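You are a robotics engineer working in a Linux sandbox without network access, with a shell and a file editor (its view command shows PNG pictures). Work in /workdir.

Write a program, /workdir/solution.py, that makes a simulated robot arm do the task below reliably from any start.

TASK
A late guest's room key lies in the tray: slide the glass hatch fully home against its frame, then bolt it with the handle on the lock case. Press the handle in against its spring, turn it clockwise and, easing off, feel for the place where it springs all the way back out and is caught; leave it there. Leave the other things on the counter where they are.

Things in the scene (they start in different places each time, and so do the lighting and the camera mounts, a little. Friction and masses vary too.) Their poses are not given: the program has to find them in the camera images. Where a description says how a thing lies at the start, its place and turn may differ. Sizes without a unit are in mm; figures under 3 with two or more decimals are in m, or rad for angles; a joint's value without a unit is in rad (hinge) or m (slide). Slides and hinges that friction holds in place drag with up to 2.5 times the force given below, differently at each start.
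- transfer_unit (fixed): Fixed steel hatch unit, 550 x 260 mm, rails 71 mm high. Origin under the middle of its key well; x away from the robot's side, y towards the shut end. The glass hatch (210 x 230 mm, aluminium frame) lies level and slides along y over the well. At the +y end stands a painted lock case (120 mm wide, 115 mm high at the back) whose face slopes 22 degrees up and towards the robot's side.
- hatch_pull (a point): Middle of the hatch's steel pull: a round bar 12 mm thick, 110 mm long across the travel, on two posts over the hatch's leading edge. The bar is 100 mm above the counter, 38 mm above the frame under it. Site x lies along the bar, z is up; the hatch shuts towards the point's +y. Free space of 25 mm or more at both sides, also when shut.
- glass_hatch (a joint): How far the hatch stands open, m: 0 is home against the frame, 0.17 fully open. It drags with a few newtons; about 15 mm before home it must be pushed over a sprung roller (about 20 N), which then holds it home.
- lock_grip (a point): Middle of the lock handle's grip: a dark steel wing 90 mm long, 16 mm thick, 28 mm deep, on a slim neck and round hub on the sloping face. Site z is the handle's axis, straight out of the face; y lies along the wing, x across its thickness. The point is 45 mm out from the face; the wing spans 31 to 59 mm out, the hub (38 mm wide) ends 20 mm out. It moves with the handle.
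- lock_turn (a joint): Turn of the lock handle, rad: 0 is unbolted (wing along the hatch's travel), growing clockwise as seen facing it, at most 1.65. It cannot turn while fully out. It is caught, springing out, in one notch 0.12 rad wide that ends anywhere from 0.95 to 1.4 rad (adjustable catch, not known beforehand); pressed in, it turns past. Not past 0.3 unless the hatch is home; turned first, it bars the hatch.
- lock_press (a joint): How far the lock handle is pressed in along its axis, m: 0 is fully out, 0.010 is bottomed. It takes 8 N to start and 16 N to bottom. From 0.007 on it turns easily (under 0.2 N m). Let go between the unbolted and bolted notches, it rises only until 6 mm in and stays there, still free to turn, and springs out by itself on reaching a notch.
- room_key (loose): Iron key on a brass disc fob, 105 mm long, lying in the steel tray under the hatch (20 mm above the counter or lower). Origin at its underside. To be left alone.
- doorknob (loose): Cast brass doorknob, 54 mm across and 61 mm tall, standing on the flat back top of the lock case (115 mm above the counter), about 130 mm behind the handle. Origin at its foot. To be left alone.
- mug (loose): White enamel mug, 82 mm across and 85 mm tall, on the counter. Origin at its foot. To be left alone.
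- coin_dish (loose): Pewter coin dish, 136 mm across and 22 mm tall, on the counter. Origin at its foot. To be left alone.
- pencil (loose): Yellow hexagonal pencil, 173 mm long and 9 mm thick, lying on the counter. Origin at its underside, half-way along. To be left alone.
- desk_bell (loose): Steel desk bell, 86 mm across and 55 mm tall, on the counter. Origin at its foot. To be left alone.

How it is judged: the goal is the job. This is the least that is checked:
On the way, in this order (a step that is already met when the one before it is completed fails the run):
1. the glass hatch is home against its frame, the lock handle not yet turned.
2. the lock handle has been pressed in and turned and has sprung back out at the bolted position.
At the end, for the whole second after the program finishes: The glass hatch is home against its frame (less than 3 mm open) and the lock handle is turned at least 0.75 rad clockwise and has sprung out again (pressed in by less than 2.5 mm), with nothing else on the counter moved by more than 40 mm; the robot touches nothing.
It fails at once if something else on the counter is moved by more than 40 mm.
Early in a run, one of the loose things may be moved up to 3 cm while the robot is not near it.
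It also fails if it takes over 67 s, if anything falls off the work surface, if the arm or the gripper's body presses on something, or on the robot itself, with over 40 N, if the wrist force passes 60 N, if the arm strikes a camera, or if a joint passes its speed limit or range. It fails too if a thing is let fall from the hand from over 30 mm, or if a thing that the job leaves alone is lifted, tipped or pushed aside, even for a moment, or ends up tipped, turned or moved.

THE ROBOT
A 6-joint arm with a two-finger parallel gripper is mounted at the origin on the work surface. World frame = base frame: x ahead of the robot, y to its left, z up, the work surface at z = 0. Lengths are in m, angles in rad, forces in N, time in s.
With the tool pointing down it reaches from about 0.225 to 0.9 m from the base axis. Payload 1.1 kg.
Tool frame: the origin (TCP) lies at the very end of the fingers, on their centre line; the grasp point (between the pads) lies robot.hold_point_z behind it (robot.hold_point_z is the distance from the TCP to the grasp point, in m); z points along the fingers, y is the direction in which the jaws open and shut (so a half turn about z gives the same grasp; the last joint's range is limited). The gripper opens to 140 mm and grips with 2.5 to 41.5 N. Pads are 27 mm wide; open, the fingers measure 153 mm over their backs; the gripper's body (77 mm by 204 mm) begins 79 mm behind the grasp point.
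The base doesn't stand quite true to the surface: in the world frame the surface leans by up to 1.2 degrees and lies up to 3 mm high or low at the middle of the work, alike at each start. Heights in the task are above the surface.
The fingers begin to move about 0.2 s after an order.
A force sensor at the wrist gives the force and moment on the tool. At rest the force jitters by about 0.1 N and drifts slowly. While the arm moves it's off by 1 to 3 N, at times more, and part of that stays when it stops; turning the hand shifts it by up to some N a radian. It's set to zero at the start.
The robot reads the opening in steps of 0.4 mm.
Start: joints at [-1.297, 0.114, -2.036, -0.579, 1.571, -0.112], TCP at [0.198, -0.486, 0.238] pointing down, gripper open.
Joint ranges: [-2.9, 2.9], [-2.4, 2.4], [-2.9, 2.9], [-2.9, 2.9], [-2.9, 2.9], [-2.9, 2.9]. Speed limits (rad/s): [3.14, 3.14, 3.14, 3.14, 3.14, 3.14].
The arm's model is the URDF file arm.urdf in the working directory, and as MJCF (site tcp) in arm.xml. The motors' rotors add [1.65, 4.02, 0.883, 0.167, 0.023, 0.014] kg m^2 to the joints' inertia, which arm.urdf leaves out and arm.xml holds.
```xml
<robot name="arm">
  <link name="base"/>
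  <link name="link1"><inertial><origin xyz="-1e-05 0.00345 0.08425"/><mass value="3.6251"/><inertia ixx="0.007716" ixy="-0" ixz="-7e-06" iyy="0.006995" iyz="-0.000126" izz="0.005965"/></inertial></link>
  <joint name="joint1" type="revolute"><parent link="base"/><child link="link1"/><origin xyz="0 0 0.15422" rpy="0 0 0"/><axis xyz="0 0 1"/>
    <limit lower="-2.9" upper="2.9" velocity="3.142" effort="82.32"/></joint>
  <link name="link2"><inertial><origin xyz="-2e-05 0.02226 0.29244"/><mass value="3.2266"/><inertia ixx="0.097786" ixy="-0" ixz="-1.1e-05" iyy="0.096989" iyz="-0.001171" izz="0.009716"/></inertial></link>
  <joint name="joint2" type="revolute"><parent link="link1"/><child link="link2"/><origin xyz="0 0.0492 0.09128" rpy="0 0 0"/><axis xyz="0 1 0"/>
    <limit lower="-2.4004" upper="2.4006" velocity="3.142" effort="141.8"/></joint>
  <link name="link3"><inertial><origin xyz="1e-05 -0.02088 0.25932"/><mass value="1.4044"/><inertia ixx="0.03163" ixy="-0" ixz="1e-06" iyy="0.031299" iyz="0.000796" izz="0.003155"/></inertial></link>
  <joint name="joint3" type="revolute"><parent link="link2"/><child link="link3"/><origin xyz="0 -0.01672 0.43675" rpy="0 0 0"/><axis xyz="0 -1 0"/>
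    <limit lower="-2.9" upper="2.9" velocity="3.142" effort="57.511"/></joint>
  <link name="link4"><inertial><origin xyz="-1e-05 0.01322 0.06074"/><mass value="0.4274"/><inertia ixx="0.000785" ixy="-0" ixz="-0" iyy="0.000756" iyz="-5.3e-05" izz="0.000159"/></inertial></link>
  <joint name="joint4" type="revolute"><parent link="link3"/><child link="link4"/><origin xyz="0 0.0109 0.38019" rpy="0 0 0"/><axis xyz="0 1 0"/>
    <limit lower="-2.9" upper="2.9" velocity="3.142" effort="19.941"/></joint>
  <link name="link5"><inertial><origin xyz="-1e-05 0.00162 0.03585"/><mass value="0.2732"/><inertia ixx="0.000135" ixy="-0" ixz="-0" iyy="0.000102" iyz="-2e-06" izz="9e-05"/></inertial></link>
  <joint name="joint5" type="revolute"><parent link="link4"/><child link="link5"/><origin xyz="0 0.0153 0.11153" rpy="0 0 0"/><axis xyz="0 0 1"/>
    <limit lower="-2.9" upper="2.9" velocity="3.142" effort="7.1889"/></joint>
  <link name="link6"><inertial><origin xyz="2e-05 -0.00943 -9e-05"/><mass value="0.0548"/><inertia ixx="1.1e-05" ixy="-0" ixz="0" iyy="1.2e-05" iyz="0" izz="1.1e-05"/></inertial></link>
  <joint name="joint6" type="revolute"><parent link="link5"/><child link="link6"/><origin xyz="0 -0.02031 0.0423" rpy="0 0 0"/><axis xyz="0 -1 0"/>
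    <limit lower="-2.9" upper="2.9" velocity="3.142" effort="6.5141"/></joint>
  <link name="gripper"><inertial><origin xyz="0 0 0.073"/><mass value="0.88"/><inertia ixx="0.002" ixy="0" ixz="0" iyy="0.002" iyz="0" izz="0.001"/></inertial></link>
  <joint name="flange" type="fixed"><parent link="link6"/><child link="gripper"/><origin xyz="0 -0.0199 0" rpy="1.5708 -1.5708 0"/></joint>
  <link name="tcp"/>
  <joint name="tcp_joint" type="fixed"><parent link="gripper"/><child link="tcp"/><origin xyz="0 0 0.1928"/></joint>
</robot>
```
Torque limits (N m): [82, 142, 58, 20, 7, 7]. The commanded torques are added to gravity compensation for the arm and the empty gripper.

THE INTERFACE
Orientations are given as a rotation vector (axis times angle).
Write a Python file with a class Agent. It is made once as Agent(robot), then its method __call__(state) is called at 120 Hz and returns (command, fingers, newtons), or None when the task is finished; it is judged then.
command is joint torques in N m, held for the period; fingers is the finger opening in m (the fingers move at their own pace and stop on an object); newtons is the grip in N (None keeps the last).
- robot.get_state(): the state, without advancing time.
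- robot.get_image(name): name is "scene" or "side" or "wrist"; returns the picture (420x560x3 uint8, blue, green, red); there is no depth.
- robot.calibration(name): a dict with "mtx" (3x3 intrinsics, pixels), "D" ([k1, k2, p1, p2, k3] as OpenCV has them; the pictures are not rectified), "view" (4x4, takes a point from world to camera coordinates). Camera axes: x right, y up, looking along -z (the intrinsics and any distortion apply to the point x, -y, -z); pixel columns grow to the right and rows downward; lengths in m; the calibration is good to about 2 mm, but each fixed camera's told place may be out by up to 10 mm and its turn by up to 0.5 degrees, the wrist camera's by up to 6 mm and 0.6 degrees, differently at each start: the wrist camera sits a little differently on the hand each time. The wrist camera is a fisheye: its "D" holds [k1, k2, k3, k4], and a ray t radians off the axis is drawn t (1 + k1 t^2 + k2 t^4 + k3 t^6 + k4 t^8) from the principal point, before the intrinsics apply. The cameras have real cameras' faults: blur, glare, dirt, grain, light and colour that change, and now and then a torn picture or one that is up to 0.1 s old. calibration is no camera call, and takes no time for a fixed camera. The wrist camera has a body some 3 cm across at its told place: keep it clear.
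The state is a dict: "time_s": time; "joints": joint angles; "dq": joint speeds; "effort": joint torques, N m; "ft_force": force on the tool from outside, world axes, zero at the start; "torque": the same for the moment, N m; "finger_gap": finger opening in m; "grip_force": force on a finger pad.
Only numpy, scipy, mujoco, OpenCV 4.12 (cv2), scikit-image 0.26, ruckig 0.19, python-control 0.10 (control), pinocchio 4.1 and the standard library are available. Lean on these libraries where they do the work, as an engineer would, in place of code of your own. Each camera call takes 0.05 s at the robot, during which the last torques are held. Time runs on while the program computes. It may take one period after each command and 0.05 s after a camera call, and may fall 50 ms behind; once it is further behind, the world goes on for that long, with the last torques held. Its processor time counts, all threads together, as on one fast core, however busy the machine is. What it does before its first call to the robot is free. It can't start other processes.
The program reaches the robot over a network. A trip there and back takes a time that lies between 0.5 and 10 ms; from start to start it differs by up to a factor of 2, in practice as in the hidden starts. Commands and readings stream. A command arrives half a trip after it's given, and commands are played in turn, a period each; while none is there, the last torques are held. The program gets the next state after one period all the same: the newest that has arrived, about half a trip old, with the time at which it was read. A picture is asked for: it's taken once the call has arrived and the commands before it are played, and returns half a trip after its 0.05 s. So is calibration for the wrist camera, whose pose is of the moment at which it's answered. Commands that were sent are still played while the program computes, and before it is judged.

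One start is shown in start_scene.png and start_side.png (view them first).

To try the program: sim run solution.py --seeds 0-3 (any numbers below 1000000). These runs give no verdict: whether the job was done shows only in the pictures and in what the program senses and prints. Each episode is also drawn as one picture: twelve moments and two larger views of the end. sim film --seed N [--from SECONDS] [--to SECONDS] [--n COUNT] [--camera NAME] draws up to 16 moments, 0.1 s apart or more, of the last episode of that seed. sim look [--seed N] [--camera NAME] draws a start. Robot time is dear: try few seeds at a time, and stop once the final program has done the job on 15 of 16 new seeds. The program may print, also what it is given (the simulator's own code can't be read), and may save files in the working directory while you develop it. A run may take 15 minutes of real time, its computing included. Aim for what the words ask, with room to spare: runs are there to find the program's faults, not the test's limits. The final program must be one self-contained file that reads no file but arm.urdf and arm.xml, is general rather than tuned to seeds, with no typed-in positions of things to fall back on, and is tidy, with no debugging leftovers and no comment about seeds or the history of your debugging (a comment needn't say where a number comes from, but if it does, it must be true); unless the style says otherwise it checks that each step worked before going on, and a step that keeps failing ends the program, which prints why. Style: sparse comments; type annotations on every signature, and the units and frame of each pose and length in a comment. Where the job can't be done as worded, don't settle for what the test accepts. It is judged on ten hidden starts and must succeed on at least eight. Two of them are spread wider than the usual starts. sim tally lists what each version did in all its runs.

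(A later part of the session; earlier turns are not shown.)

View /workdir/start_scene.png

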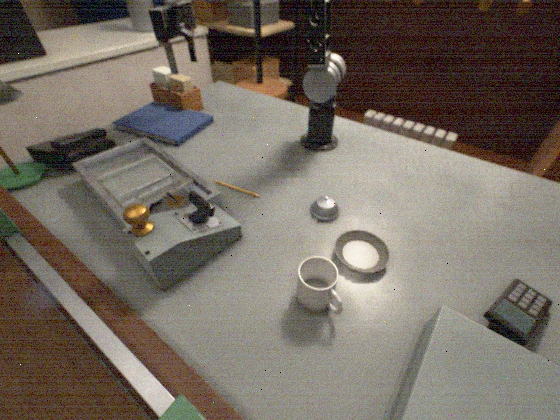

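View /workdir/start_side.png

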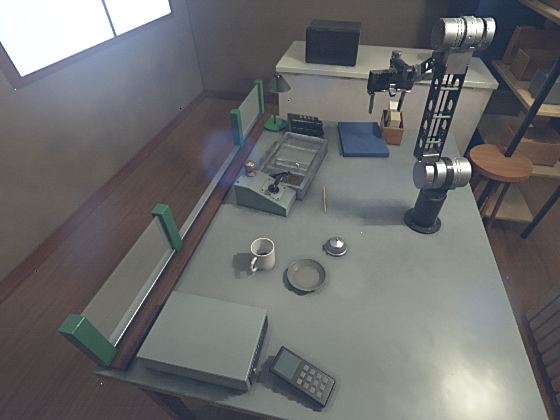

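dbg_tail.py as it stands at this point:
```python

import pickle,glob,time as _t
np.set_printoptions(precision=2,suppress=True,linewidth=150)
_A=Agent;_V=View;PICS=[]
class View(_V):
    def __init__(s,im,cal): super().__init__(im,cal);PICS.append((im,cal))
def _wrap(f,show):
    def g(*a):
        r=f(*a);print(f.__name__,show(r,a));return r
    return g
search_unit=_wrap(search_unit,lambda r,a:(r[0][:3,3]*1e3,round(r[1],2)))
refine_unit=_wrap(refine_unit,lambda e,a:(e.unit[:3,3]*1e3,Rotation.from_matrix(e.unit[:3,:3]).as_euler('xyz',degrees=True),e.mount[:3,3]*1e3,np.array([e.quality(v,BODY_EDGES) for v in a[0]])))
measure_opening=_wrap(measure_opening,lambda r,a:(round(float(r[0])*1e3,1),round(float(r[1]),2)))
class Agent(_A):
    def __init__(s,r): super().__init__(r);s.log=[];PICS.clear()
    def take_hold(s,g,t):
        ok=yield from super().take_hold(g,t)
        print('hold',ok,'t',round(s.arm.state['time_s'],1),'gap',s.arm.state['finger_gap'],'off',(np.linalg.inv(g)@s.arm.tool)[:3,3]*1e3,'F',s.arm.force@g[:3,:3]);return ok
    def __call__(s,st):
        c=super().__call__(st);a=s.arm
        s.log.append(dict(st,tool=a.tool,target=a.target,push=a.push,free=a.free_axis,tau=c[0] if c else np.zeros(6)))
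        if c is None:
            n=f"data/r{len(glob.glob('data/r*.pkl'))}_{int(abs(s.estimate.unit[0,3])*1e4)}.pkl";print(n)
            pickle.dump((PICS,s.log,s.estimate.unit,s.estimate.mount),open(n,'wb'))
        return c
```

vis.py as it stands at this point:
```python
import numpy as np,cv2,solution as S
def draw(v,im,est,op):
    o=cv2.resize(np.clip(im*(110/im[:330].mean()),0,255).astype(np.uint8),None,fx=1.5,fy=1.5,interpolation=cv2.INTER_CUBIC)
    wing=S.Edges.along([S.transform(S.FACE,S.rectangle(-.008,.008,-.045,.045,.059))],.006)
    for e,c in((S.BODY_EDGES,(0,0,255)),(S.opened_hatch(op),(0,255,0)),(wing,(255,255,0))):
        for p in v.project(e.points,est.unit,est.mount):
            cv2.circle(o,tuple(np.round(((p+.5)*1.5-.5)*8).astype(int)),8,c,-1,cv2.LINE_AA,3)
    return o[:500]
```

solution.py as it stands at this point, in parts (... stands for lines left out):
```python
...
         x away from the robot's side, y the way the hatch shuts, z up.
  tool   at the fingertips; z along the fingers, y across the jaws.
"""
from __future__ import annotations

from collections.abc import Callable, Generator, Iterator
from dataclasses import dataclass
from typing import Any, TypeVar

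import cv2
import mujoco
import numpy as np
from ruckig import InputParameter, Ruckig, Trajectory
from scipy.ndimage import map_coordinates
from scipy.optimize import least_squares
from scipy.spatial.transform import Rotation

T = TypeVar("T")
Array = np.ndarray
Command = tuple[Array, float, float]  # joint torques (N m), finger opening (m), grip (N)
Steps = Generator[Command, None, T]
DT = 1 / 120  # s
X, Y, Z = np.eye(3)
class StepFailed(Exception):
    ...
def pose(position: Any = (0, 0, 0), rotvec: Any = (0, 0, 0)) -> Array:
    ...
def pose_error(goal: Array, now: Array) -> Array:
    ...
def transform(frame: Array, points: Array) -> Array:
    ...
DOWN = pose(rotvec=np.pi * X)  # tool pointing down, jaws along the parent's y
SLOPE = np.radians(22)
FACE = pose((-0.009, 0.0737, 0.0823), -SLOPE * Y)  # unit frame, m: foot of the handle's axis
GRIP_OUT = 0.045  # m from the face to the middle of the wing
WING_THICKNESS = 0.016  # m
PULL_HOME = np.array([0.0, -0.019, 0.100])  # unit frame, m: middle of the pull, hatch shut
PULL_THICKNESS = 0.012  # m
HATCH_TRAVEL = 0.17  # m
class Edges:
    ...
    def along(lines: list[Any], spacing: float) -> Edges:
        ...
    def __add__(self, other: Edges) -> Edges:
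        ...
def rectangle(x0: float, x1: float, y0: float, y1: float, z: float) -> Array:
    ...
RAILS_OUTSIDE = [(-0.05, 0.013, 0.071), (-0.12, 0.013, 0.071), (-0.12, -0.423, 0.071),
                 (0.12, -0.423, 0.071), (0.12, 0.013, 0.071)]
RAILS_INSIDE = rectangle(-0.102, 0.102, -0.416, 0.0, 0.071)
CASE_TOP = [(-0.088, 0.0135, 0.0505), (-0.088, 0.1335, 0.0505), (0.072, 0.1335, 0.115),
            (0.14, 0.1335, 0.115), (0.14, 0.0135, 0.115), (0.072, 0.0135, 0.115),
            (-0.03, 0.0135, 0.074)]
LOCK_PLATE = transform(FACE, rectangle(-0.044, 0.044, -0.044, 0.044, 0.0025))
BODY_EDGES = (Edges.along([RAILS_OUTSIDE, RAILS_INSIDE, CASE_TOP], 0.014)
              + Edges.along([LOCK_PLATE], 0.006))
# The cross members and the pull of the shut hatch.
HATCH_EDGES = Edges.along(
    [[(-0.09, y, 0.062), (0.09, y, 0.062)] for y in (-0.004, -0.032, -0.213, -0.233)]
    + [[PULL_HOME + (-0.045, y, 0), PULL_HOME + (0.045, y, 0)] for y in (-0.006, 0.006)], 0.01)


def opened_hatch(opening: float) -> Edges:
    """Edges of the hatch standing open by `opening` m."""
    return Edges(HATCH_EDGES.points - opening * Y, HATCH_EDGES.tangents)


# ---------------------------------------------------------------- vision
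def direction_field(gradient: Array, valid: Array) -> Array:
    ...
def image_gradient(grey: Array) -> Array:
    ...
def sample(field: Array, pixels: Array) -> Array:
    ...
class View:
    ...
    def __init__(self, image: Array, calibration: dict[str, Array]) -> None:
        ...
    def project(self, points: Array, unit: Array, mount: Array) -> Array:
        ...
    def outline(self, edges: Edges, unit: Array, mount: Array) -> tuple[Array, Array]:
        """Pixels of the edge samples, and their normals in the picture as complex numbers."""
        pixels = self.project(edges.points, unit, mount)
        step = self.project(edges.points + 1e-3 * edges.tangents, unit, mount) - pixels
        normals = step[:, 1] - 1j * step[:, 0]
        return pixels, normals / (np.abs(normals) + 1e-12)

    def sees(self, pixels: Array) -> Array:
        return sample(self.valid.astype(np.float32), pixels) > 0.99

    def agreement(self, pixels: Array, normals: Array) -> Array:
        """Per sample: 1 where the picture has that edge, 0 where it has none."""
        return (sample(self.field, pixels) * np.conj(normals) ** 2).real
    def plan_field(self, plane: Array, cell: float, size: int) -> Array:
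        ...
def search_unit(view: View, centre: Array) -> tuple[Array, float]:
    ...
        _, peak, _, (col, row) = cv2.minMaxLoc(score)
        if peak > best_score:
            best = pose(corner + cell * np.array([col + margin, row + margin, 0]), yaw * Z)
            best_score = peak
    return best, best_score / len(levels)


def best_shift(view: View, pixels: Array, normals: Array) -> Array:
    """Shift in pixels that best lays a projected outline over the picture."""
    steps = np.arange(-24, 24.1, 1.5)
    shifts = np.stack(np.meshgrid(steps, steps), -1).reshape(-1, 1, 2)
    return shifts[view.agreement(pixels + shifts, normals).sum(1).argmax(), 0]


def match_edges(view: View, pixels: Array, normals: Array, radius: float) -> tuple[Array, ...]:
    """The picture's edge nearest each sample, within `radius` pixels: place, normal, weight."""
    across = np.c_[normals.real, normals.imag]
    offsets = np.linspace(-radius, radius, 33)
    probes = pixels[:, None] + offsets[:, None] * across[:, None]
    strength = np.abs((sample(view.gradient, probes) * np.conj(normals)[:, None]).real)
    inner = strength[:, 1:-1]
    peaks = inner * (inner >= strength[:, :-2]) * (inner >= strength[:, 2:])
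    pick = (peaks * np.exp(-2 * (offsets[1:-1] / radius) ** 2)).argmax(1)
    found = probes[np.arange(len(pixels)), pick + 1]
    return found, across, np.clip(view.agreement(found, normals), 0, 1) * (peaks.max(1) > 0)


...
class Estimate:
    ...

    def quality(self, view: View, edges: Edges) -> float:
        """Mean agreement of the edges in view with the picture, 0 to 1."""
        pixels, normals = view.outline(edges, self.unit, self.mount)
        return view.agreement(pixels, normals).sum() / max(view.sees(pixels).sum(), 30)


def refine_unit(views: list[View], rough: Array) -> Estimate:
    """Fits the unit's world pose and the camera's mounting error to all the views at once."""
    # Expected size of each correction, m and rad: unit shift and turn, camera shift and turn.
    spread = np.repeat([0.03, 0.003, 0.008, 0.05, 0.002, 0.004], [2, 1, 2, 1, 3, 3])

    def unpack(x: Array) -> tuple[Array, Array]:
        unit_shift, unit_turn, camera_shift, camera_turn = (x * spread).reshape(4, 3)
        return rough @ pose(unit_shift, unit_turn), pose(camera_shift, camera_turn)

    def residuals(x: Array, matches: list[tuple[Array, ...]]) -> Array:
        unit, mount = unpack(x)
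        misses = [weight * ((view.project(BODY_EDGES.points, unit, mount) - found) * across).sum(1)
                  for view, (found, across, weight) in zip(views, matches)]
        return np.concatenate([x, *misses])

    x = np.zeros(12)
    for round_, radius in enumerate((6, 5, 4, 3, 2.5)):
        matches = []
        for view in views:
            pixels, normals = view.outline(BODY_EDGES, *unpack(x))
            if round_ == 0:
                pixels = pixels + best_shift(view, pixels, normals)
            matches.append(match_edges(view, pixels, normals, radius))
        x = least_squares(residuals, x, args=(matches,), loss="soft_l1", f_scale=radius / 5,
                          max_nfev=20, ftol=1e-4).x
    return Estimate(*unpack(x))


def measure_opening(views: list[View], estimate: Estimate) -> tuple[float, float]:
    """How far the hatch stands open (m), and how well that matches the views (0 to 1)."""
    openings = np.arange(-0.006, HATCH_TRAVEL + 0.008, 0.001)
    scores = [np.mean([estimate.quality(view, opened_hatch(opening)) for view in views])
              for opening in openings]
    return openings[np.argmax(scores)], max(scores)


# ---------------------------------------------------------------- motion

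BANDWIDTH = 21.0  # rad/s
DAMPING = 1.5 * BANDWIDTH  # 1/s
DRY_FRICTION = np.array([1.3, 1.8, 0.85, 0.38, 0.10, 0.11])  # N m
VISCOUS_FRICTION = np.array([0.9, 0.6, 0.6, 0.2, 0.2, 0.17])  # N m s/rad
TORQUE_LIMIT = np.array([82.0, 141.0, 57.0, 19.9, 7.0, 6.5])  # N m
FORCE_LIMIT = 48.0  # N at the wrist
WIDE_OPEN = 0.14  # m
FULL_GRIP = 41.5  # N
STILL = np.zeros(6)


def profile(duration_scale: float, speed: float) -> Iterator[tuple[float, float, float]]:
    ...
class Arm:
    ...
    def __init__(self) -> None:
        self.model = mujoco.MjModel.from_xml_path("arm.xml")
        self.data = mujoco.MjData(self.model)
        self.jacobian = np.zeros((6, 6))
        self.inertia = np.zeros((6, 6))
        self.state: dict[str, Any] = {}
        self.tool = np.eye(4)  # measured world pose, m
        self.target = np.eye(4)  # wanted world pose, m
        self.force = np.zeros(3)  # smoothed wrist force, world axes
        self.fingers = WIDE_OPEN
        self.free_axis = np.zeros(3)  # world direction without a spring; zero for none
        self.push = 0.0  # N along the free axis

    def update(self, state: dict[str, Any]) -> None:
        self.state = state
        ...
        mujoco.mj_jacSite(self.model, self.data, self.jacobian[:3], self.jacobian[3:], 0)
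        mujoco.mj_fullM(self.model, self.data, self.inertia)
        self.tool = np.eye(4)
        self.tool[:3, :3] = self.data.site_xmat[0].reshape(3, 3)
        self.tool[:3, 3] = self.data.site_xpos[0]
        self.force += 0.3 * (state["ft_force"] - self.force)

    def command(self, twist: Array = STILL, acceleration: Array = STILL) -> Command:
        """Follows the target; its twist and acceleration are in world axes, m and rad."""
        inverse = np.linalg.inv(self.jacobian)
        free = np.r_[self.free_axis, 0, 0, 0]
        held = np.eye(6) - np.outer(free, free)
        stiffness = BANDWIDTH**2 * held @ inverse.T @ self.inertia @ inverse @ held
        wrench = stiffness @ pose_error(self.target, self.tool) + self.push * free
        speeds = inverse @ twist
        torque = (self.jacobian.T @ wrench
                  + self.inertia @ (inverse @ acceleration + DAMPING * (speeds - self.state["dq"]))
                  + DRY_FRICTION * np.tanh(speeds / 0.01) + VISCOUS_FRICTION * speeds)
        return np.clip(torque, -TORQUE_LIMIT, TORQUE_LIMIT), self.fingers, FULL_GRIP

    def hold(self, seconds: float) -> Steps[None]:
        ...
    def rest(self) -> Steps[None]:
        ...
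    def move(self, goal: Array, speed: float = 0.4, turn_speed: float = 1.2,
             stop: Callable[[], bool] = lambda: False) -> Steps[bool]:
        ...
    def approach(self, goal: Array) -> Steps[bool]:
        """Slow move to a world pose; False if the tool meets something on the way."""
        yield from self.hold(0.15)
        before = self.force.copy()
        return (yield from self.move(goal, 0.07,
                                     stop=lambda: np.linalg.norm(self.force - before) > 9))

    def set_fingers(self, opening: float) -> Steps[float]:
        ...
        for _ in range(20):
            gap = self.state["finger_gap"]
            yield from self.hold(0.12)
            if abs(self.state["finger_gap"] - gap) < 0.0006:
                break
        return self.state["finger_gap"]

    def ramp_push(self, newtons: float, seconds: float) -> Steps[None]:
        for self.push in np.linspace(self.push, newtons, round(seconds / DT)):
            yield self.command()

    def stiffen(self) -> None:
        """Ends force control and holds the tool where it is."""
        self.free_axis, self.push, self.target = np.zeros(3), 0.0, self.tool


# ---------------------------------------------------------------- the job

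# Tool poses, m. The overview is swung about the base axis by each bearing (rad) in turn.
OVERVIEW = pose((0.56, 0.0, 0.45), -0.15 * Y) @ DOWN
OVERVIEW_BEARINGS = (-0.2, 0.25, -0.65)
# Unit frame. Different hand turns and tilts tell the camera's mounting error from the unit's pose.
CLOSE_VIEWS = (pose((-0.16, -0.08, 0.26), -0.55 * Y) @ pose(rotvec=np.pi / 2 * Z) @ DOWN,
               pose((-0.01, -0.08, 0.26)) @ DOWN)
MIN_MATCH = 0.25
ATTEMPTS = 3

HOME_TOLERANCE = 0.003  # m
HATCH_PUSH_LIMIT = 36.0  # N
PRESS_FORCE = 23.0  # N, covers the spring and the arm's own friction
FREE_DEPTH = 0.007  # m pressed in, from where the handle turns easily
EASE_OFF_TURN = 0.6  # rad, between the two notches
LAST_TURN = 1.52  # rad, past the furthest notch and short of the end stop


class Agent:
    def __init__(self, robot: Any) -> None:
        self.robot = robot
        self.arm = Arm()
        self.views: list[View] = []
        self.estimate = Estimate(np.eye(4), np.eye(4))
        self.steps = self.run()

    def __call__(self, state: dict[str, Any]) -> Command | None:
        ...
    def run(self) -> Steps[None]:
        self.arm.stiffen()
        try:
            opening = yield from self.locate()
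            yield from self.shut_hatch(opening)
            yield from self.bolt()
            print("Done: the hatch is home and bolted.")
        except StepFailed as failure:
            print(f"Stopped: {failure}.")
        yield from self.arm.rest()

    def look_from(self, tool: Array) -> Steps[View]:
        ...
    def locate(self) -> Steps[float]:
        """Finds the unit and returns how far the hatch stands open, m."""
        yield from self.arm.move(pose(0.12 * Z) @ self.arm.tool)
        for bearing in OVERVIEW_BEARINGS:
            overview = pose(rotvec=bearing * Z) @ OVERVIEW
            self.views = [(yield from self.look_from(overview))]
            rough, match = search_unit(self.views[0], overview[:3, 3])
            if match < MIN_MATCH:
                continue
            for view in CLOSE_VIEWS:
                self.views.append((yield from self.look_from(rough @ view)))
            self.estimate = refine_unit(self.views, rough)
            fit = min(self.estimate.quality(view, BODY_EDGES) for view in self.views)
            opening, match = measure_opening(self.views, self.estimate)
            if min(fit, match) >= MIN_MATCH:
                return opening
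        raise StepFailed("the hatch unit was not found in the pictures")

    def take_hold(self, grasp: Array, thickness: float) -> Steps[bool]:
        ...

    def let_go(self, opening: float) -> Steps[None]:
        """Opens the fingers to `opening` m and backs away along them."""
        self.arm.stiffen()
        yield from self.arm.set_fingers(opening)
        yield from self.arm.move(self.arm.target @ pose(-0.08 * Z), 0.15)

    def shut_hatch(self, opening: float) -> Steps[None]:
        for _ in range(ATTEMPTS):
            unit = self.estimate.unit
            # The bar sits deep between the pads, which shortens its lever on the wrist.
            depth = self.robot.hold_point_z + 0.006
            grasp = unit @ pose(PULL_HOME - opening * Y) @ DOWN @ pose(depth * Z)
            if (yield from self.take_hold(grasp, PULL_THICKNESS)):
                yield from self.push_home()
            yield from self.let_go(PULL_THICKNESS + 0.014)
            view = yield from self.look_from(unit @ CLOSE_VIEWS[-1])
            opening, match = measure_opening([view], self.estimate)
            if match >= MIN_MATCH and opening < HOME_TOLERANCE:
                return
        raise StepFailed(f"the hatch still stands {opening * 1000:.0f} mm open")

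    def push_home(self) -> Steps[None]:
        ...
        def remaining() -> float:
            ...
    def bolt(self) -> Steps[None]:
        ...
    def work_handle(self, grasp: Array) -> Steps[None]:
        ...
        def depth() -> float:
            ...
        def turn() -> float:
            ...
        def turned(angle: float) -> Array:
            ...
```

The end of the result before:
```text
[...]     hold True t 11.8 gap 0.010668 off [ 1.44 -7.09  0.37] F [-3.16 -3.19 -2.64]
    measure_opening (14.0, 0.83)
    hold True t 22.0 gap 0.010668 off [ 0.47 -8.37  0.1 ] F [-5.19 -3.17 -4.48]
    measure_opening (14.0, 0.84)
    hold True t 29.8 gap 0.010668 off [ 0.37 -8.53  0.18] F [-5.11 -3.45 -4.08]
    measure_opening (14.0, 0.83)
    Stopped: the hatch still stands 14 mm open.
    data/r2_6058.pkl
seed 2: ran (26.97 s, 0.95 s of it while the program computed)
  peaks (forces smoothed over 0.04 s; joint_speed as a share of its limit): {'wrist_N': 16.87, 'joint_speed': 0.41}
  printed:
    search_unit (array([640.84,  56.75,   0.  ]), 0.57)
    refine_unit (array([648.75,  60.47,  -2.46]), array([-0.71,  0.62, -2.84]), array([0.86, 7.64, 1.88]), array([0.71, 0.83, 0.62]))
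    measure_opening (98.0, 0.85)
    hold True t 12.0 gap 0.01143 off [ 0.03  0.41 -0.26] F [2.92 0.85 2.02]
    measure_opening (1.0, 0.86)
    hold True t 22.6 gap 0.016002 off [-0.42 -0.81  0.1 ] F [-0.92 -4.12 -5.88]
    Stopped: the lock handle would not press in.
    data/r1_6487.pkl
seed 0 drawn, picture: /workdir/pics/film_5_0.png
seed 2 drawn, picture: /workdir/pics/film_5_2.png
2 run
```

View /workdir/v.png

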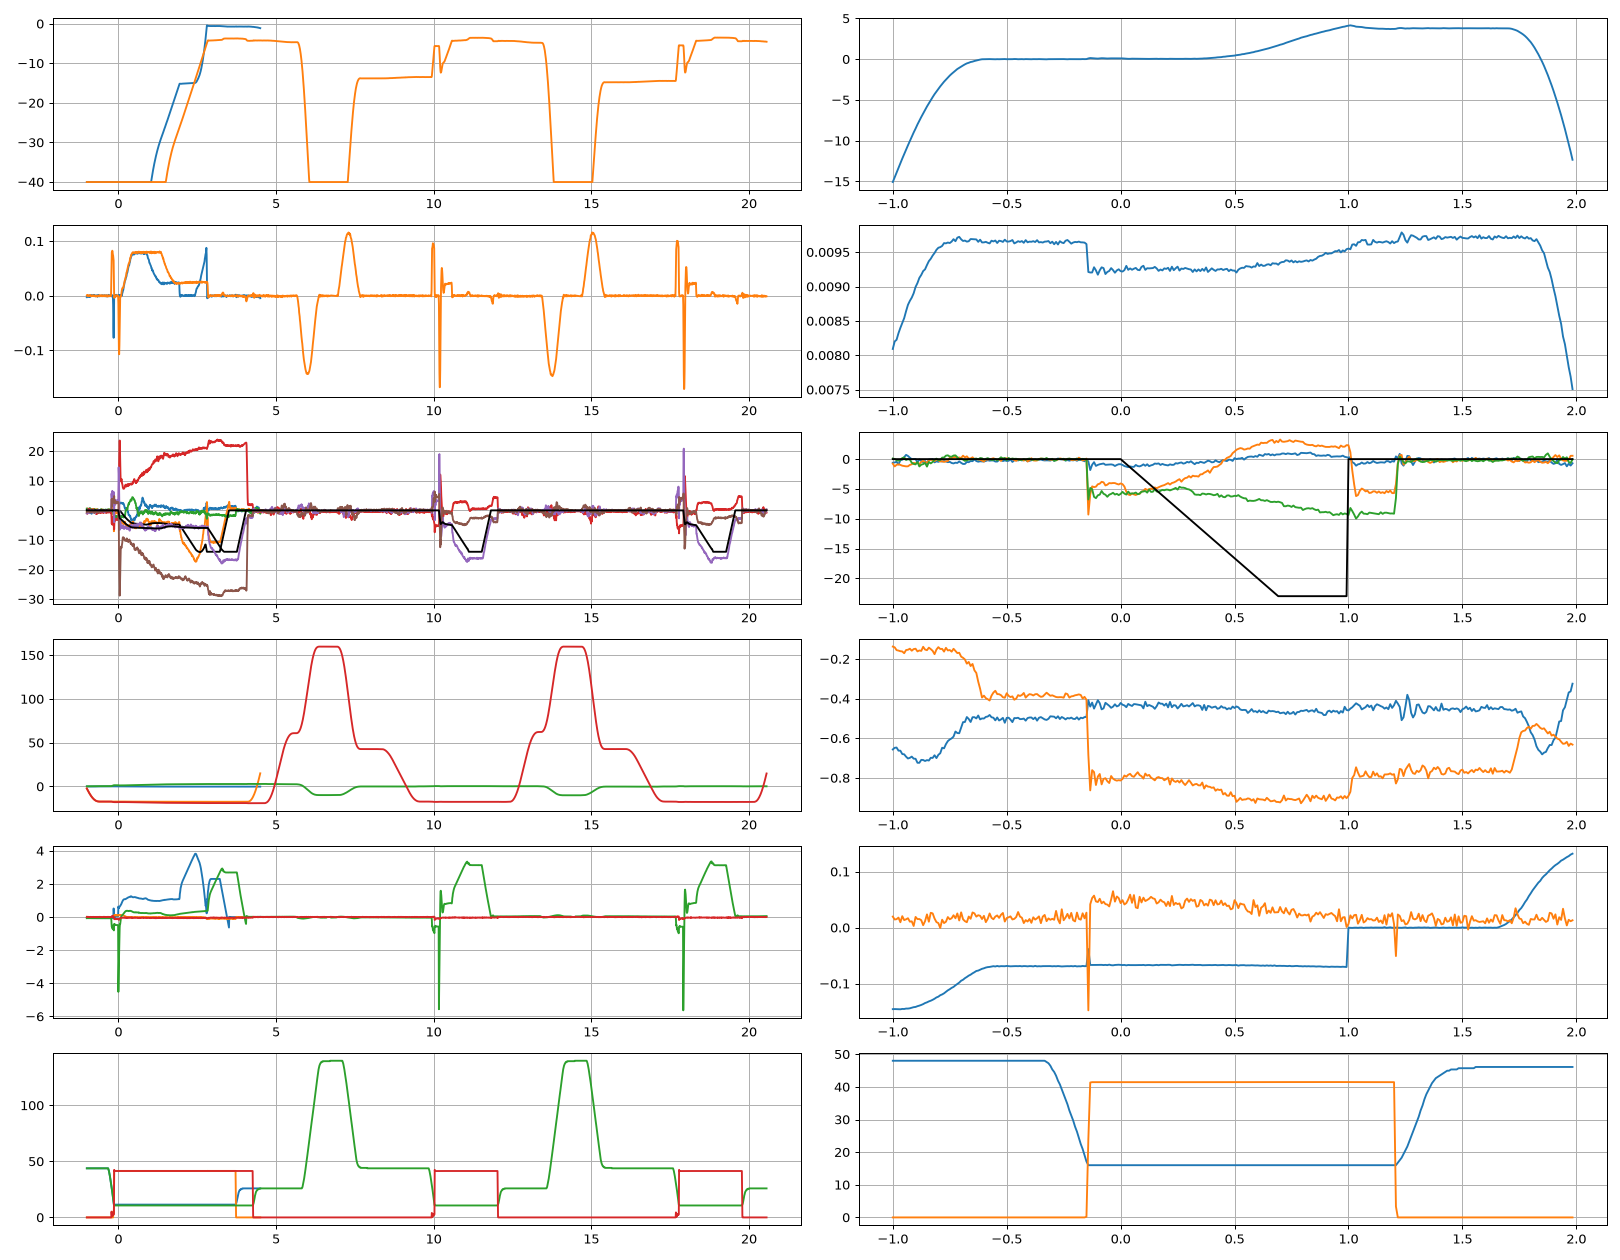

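```bash
cd /workdir; cat > t2.py <<'E'
import pickle,sys,glob,numpy as np,cv2,solution as S,vis
np.set_printoptions(precision=2,suppress=True)
pics,L,U,M=pickle.load(open(sys.argv[1],'rb'));vs=[S.View(*p) for p in pics]
e=S.Estimate(U,M);print(S.Rotation.from_matrix(M[:3,:3]).as_rotvec(degrees=True))
a=[vis.draw(vs[i],pics[i][0],e,S.measure_opening([vs[i]],e)[0]) for i in range(4)]
cv2.imwrite('v.png',np.vstack([np.hstack(a[:2]),np.hstack(a[2:])]))
E
python t2.py data/r2_*
```

View /workdir/v.png

```text
[ 0.01 -0.63  0.29]
```

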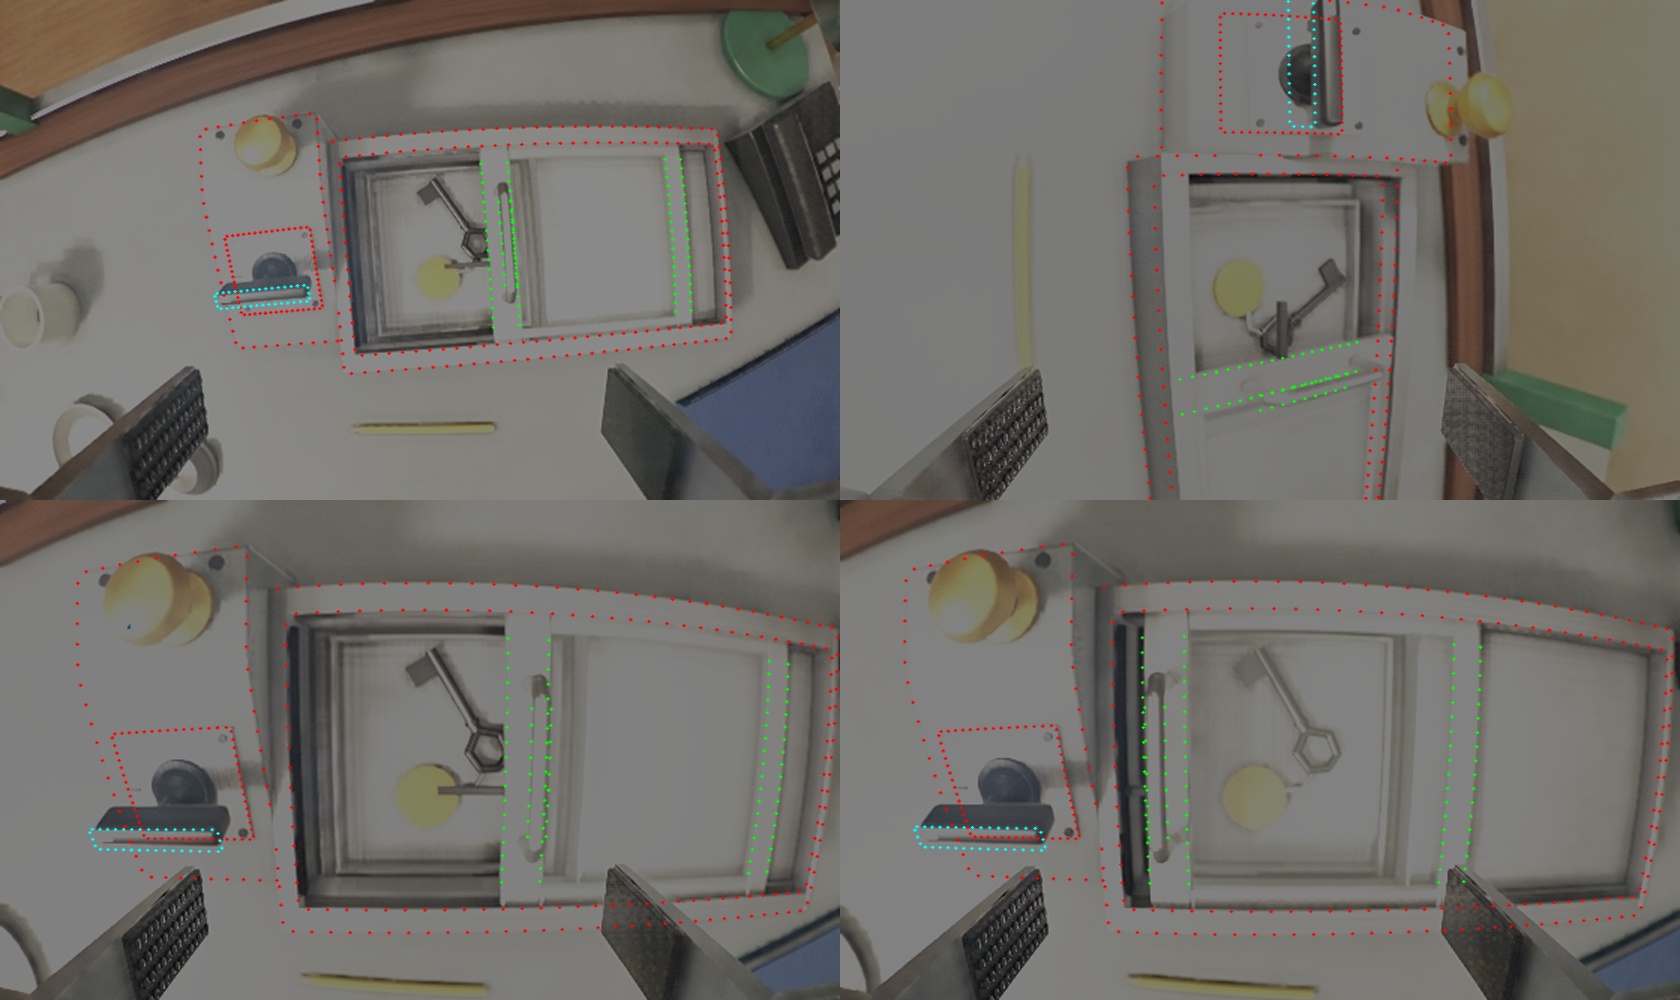

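```bash
cd /workdir; cat > ed.py <<'E'
s=open('solution.py').read()
def rep(a,b):
    global s
    assert s.count(a)==1,a
    s=s.replace(a,b)
def between(a,b,new):
    global s
    i=s.index(a);j=s.index(b,i) if b else len(s)
    s=s[:i]+new+s[j:]
rep('''def opened_hatch(''','''def box_silhouette(frame: Array, half: tuple[float, float, float], eye: Array) -> list[Array]:
    """Outline of a box with half sizes `half` seen from `eye`; all in the unit frame, m."""
    local_eye = transform(np.linalg.inv(frame), eye)
    lines = []
    for i, j, k in ((0, 1, 2), (1, 2, 0), (2, 0, 1)):
        for side_j, side_k in product((-1, 1), repeat=2):
            if (side_j * local_eye[j] > half[j]) != (side_k * local_eye[k] > half[k]):
                signs = np.zeros((2, 3))
                signs[:, i], signs[:, j], signs[:, k] = (-1, 1), side_j, side_k
                lines.append(transform(frame, signs * half))
    return lines


def visible_edges(eye: Array) -> Edges:
    """Edges of the unit with its handle unturned, seen from a point in the unit frame, m."""
    wing = box_silhouette(FACE @ pose(GRIP_OUT * Z), (0.007, 0.044, 0.013), eye)
    edges = BODY_EDGES + Edges.along([*wing, LOCK_COLLAR], 0.004)
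    if eye[0] < -0.17:
        edges += Edges.along([NEAR_FOOT], 0.014)
    return edges


def opened_hatch(''')
rep('''BODY_EDGES = (''','''LOCK_COLLAR = transform(FACE, np.array([(0.0235 * np.cos(a), 0.0235 * np.sin(a), 0.003)
                                        for a in np.linspace(0, 2 * np.pi, 17)]))
NEAR_FOOT = [(-0.12, 0.013, 0.0), (-0.12, -0.423, 0.0)]
BODY_EDGES = (''')
rep("from typing import","from itertools import product\nfrom typing import")
rep("import map_coordinates","import map_coordinates, maximum_filter")
rep('''    def sees(self''','''    def edges_of(self, unit: Array) -> Edges:
        """The edges that this view shows of the unit at a world pose."""
        return visible_edges(np.linalg.inv(self.from_world @ unit)[:3, 3])

    def sees(self''')
between("def best_shift","def match_edges",'''def likely_shifts(view: View, pixels: Array, normals: Array) -> Array:
    """The three shifts, in pixels, that best lay a projected outline over the picture."""
    steps = np.arange(-21, 21.1, 1.5)
    shifts = np.stack(np.meshgrid(steps, steps), -1)
    score = view.agreement(pixels + shifts[:, :, None], normals).sum(-1)
    peaks = score == maximum_filter(score, 5)
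    return shifts[peaks][np.argsort(-score[peaks])[:3]]


''')
between("def refine_unit","def measure_opening",'''def refine_unit(views: list[View], rough: Array) -> Estimate:
    """Fits the unit's world pose and the camera's mounting error, adding one view at a time.

    Parallel rails make false fits, so each new view is tried in several alignments.
    """
    # Expected size of each correction, m and rad: unit shift and turn, camera shift and turn.
    spread = np.repeat([0.03, 0.003, 0.008, 0.05, 0.002, 0.004], [2, 1, 2, 1, 3, 3])
    models = [view.edges_of(rough) for view in views]

    def unpack(x: Array) -> tuple[Array, Array]:
        unit_shift, unit_turn, camera_shift, camera_turn = (x * spread).reshape(4, 3)
        return rough @ pose(unit_shift, unit_turn), pose(camera_shift, camera_turn)

    def outlines(x: Array, count: int) -> list[tuple[Array, Array]]:
        return [view.outline(edges, *unpack(x)) for view, edges in zip(views[:count], models)]

    def residuals(x: Array, matches: list[tuple[Array, ...]]) -> Array:
        unit, mount = unpack(x)
        misses = [weight * ((view.project(edges.points, unit, mount) - found) * across).sum(1)
                  for view, edges, (found, across, weight) in zip(views, models, matches)]
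        return np.concatenate([x, *misses])

    def fit(x: Array, count: int, shift: Array) -> Array:
        for radius in (6, 4, 3, 2.5):
            lines = outlines(x, count)
            lines[-1] = (lines[-1][0] + shift, lines[-1][1])
            shift = np.zeros(2)
            matches = [match_edges(view, *line, radius) for view, line in zip(views, lines)]
            x = least_squares(residuals, x, args=(matches,), loss="soft_l1", f_scale=radius / 5,
                              max_nfev=10, ftol=1e-3).x
        return x

    def merit(x: Array, count: int) -> float:
        return sum(view.agreement(*line).sum()
                   for view, line in zip(views, outlines(x, count))) - x @ x

    x = np.zeros(12)
    for count, view in enumerate(views, 1):
        fits = [fit(x, count, shift) for shift in likely_shifts(view, *outlines(x, count)[-1])]
        x = fits[np.argmax([merit(candidate, count) for candidate in fits])]
    return Estimate(*unpack(x))


''')
rep("FORCE_LIMIT = 48.0","CONTACT_SOFTNESS = np.array([1.0, 0.35, 0.35, 0.8, 1.0, 1.0])  # share of the bandwidth kept\nFORCE_LIMIT = 48.0")
rep('''        self.push = 0.0  # N along the free axis
''','''        self.push = 0.0  # N along the free axis
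        self.wanted_force: float | None = None  # N along the free axis, kept by feedback
        self.force_zero = np.zeros(3)  # wrist force with nothing touched, world axes
''')
between("    def command(self","    def hold(",'''    def exerted(self) -> float:
        """Measured force of the tool on what it holds, N along the free axis."""
        return (self.force_zero - self.force) @ self.free_axis

    def command(self, twist: Array = STILL, acceleration: Array = STILL) -> Command:
        """Follows the target; its twist and acceleration are in world axes, m and rad."""
        if self.wanted_force is not None:
            self.push += FORCE_GAIN * (self.wanted_force - self.exerted()) * DT
            self.push = np.clip(self.push, self.wanted_force - 12, self.wanted_force + 12)
        inverse = np.linalg.inv(self.jacobian)
        free = np.r_[self.free_axis, 0, 0, 0]
        held = np.eye(6) - np.outer(free, free)
        share = CONTACT_SOFTNESS if free.any() else np.ones(6)
        springs = BANDWIDTH**2 * self.inertia * np.outer(share, share)
        dampers = DAMPING * self.inertia * np.sqrt(np.outer(share, share))
        stiffness = held @ inverse.T @ springs @ inverse @ held
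        wrench = stiffness @ pose_error(self.target, self.tool) + self.push * free
        speeds = inverse @ twist
        torque = (self.jacobian.T @ wrench + dampers @ (speeds - self.state["dq"])
                  + self.inertia @ inverse @ acceleration
                  + DRY_FRICTION * np.tanh(speeds / 0.01) + VISCOUS_FRICTION * speeds)
        return np.clip(torque, -TORQUE_LIMIT, TORQUE_LIMIT), self.fingers, FULL_GRIP

''')
rep("FORCE_LIMIT = 48.0","FORCE_GAIN = 4.0  # 1/s\nFORCE_LIMIT = 48.0")
rep('''        before = self.force.copy()
        return (yield from self.move(goal, 0.07,
                                     stop=lambda: np.linalg.norm(self.force - before) > 9))
''','''        self.force_zero = self.force.copy()
        return (yield from self.move(
            goal, 0.07, stop=lambda: np.linalg.norm(self.force - self.force_zero) > 9))
''')
between("    def ramp_push","# ---------------------------------------------------------------- the job",'''    def exert(self, newtons: float, seconds: float) -> Steps[None]:
        """Ramps the force along the free axis to `newtons` and keeps it there."""
        self.wanted_force = self.exerted() if self.wanted_force is None else self.wanted_force
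        periods = round(seconds / DT)
        step = (newtons - self.wanted_force) / periods
        for _ in range(periods):
            self.wanted_force += step
            self.push += step
            yield self.command()

    def comply(self, axis: Array) -> None:
        """Goes soft where the tool is, with no spring along a world direction."""
        self.free_axis, self.target, self.push, self.wanted_force = axis, self.tool, 0.0, None

    def stiffen(self) -> None:
        """Ends force control and holds the tool where it is."""
        self.comply(np.zeros(3))


''')
rep("HATCH_PUSH_LIMIT = 36.0  # N","SEATING_FORCE = 29.0  # N, more than the roller takes and within the wrist motor's reach")
rep("PRESS_FORCE = 23.0  # N, covers the spring and the arm's own friction","PRESS_FORCE = 21.0  # N, enough to bottom the handle")
rep('''            yield from self.shut_hatch(opening)
            yield from self.bolt()
''','''            unit = yield from self.shut_hatch(opening)
            yield from self.bolt(unit)
''')
rep('''            for view in CLOSE_VIEWS:
                self.views.append((yield from self.look_from(rough @ view)))
            self.estimate = refine_unit(self.views, rough)
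            fit = min(self.estimate.quality(view, BODY_EDGES) for view in self.views)
            opening, match = measure_opening(self.views, self.estimate)
''','''            slanted = yield from self.look_from(rough @ SLANTED_VIEW)
            views = [wide, (yield from self.look_from(rough @ TOP_VIEW)), slanted]
            self.estimate = refine_unit(views, rough)
            fit = min(self.estimate.quality(view, view.edges_of(rough)) for view in views)
            opening, match = measure_opening(views, self.estimate)
''')
rep("self.views = [(yield from self.look_from(overview))]","wide = yield from self.look_from(overview)")
rep("search_unit(self.views[0],","search_unit(wide,")
rep("        self.views: list[View] = []\n","")
between("CLOSE_VIEWS = (","MIN_MATCH",'''SLANTED_VIEW = pose((-0.16, -0.06, 0.26), -0.55 * Y) @ pose(rotvec=np.pi / 2 * Z) @ DOWN
TOP_VIEW = pose((-0.01, -0.08, 0.26)) @ DOWN
''')
between("    def shut_hatch",None,'''    def shut_hatch(self, opening: float) -> Steps[Array]:
        """Shuts the hatch from `opening` m; returns the unit's world pose, corrected by touch."""
        unit = self.estimate.unit
        # The bar sits deep between the pads, which shortens its lever on the wrist.
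        shut_grasp = pose(PULL_HOME) @ DOWN @ pose((self.robot.hold_point_z + 0.006) * Z)
        for _ in range(ATTEMPTS):
            overshoot = 0.0  # m by which the hatch stops beyond where it was expected to
            if (yield from self.take_hold(unit @ pose(-opening * Y) @ shut_grasp, PULL_THICKNESS)):
                overshoot = yield from self.push_home(unit @ shut_grasp, unit[:3, 1])
            yield from self.let_go(PULL_THICKNESS + 0.014)
            view = yield from self.look_from(unit @ TOP_VIEW)
            opening, match = measure_opening([view], self.estimate)
            if match >= MIN_MATCH and opening < HOME_TOLERANCE:
                return unit @ pose(overshoot * Y)
        raise StepFailed(f"the hatch still stands {opening * 1000:.0f} mm open")

    def push_home(self, home: Array, axis: Array) -> Steps[float]:
        """Slides the held hatch along a world direction, over the roller, until it is seated.

        Returns how far (m) beyond the world pose `home` the tool has come to rest.
        """
        arm = self.arm

        def remaining() -> float:
            return pose_error(home, arm.tool)[:3] @ axis

        arm.comply(axis)
        speed = 0.0
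        for _ in range(round(8 / DT)):
            if max(arm.exerted(), arm.push) > SEATING_FORCE:
                break
            speed = min(speed + 0.2 * DT, np.clip(2.5 * (remaining() - 0.02), 0.025, 0.08))
            lag = speed - (arm.jacobian[:3] @ arm.state["dq"]) @ axis
            arm.push += 700 * lag * DT
            yield arm.command(np.r_[speed * axis, 0, 0, 0])
        yield from arm.exert(2.0, 0.6)
        return -remaining()

    def bolt(self, unit: Array) -> Steps[None]:
        """Bolts the hatch of the unit at a world pose, and lets go of the handle."""
        grasp = unit @ FACE @ pose((GRIP_OUT - self.robot.hold_point_z) * Z, np.pi / 2 * Z) @ DOWN
        try:
            if not (yield from self.take_hold(grasp, WING_THICKNESS)):
                raise StepFailed("the lock handle was not where it was seen")
            yield from self.work_handle(grasp[:3, 2])
        except StepFailed:
            yield from self.let_go(WING_THICKNESS + 0.03)
            raise
        yield from self.let_go(WING_THICKNESS + 0.03)

    def work_handle(self, axis: Array) -> Steps[None]:
        """Presses the held handle along its world axis and turns it until it is caught."""
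        arm = self.arm
        start = arm.tool

        def depth() -> float:
            return pose_error(arm.tool, start)[:3] @ axis

        def turn() -> float:
            return pose_error(arm.tool, start)[3:] @ axis

        def turned(angle: float) -> Array:
            return start @ pose(rotvec=angle * start[:3, :3].T @ axis)

        arm.comply(axis)
        yield from arm.exert(PRESS_FORCE, 0.7)
        yield from arm.hold(0.6)
        if depth() < FREE_DEPTH:
            raise StepFailed("the lock handle would not press in")
        yield from arm.move(turned(EASE_OFF_TURN), turn_speed=0.7,
                            stop=lambda: pose_error(arm.target, arm.tool)[3:] @ axis > 0.2)
        if turn() < EASE_OFF_TURN - 0.15:
            raise StepFailed("the lock handle would not turn")
        yield from arm.exert(2.0, 0.5)
        yield from arm.hold(0.5)
        ledge = depth()
        for end, turn_speed in ((LAST_TURN, 0.22), (EASE_OFF_TURN, 0.15), (LAST_TURN, 0.1)):
            yield from arm.move(turned(end), turn_speed=turn_speed,
                                stop=lambda: ledge - depth() > 0.002)
            # No twist is left on the handle, so that it cannot bind in the notch.
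            arm.target = turned(turn())
            yield from arm.exert(-2.0, 0.3)
            yield from arm.hold(0.4)
            if ledge - depth() > 0.0045 and turn() > 0.78:
                return
            yield from arm.exert(2.0, 0.2)
        raise StepFailed("the lock handle did not spring out at the bolted position")
''')
open('solution.py','w').write(s)
E
python ed.py; sed -i 's/e.quality(v,BODY_EDGES)/e.quality(v,v.edges_of(e.unit))/' dbg_tail.py
cat > t3.py <<'E'
import pickle,sys,glob,time,numpy as np,cv2,solution as S,vis
np.set_printoptions(precision=2,suppress=True,linewidth=170)
a=[]
for fn in sys.argv[1:]:
    pics,L,U,M=pickle.load(open(fn,'rb'));vs=[S.View(*pics[i]) for i in (0,2,1)]
    r,m=S.search_unit(vs[0],(S.pose(rotvec=-.2*S.Z)@S.OVERVIEW)[:3,3]);t=time.process_time();e=S.refine_unit(vs,r)
    print(fn,round(m,2),e.unit[:3,3]*1e3,S.Rotation.from_matrix(e.unit[:3,:3]).as_euler('xyz',degrees=True),e.mount[:3,3]*1e3,np.array([e.quality(v,v.edges_of(r)) for v in vs]),round(time.process_time()-t,2))
    op=S.measure_opening(vs,e)[0]
    a.append(np.hstack([vis.draw(vs[i],pics[j][0],e,op) for i,j in((1,2),(2,1))]))
cv2.imwrite('v.png',np.vstack(a[:3]))
E
sed -i 's/((S.BODY_EDGES,(0,0,255)),(S.opened_hatch(op),(0,255,0)),(wing,(255,255,0)))/((v.edges_of(est.unit),(0,0,255)),(S.opened_hatch(op),(0,255,0)))/' vis.py
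python t3.py data/r[012]_*
```

View /workdir/v.png

```text
data/r0_6426.pkl 0.6 [642.64  71.15  -0.94] [-0.54  0.52  1.87] [-4.45  6.21  0.43] [0.78 0.66 0.82] 1.54
data/r1_6487.pkl 0.57 [648.18  60.11  -1.17] [-0.69  0.53 -2.81] [0.47 6.97 3.02] [0.67 0.56 0.79] 1.38
data/r2_6058.pkl 0.42 [617.01 -57.15   0.61] [-0.64  0.21 -7.22] [ 2.44  7.31 -0.17] [0.64 0.6  0.72] 1.44
```

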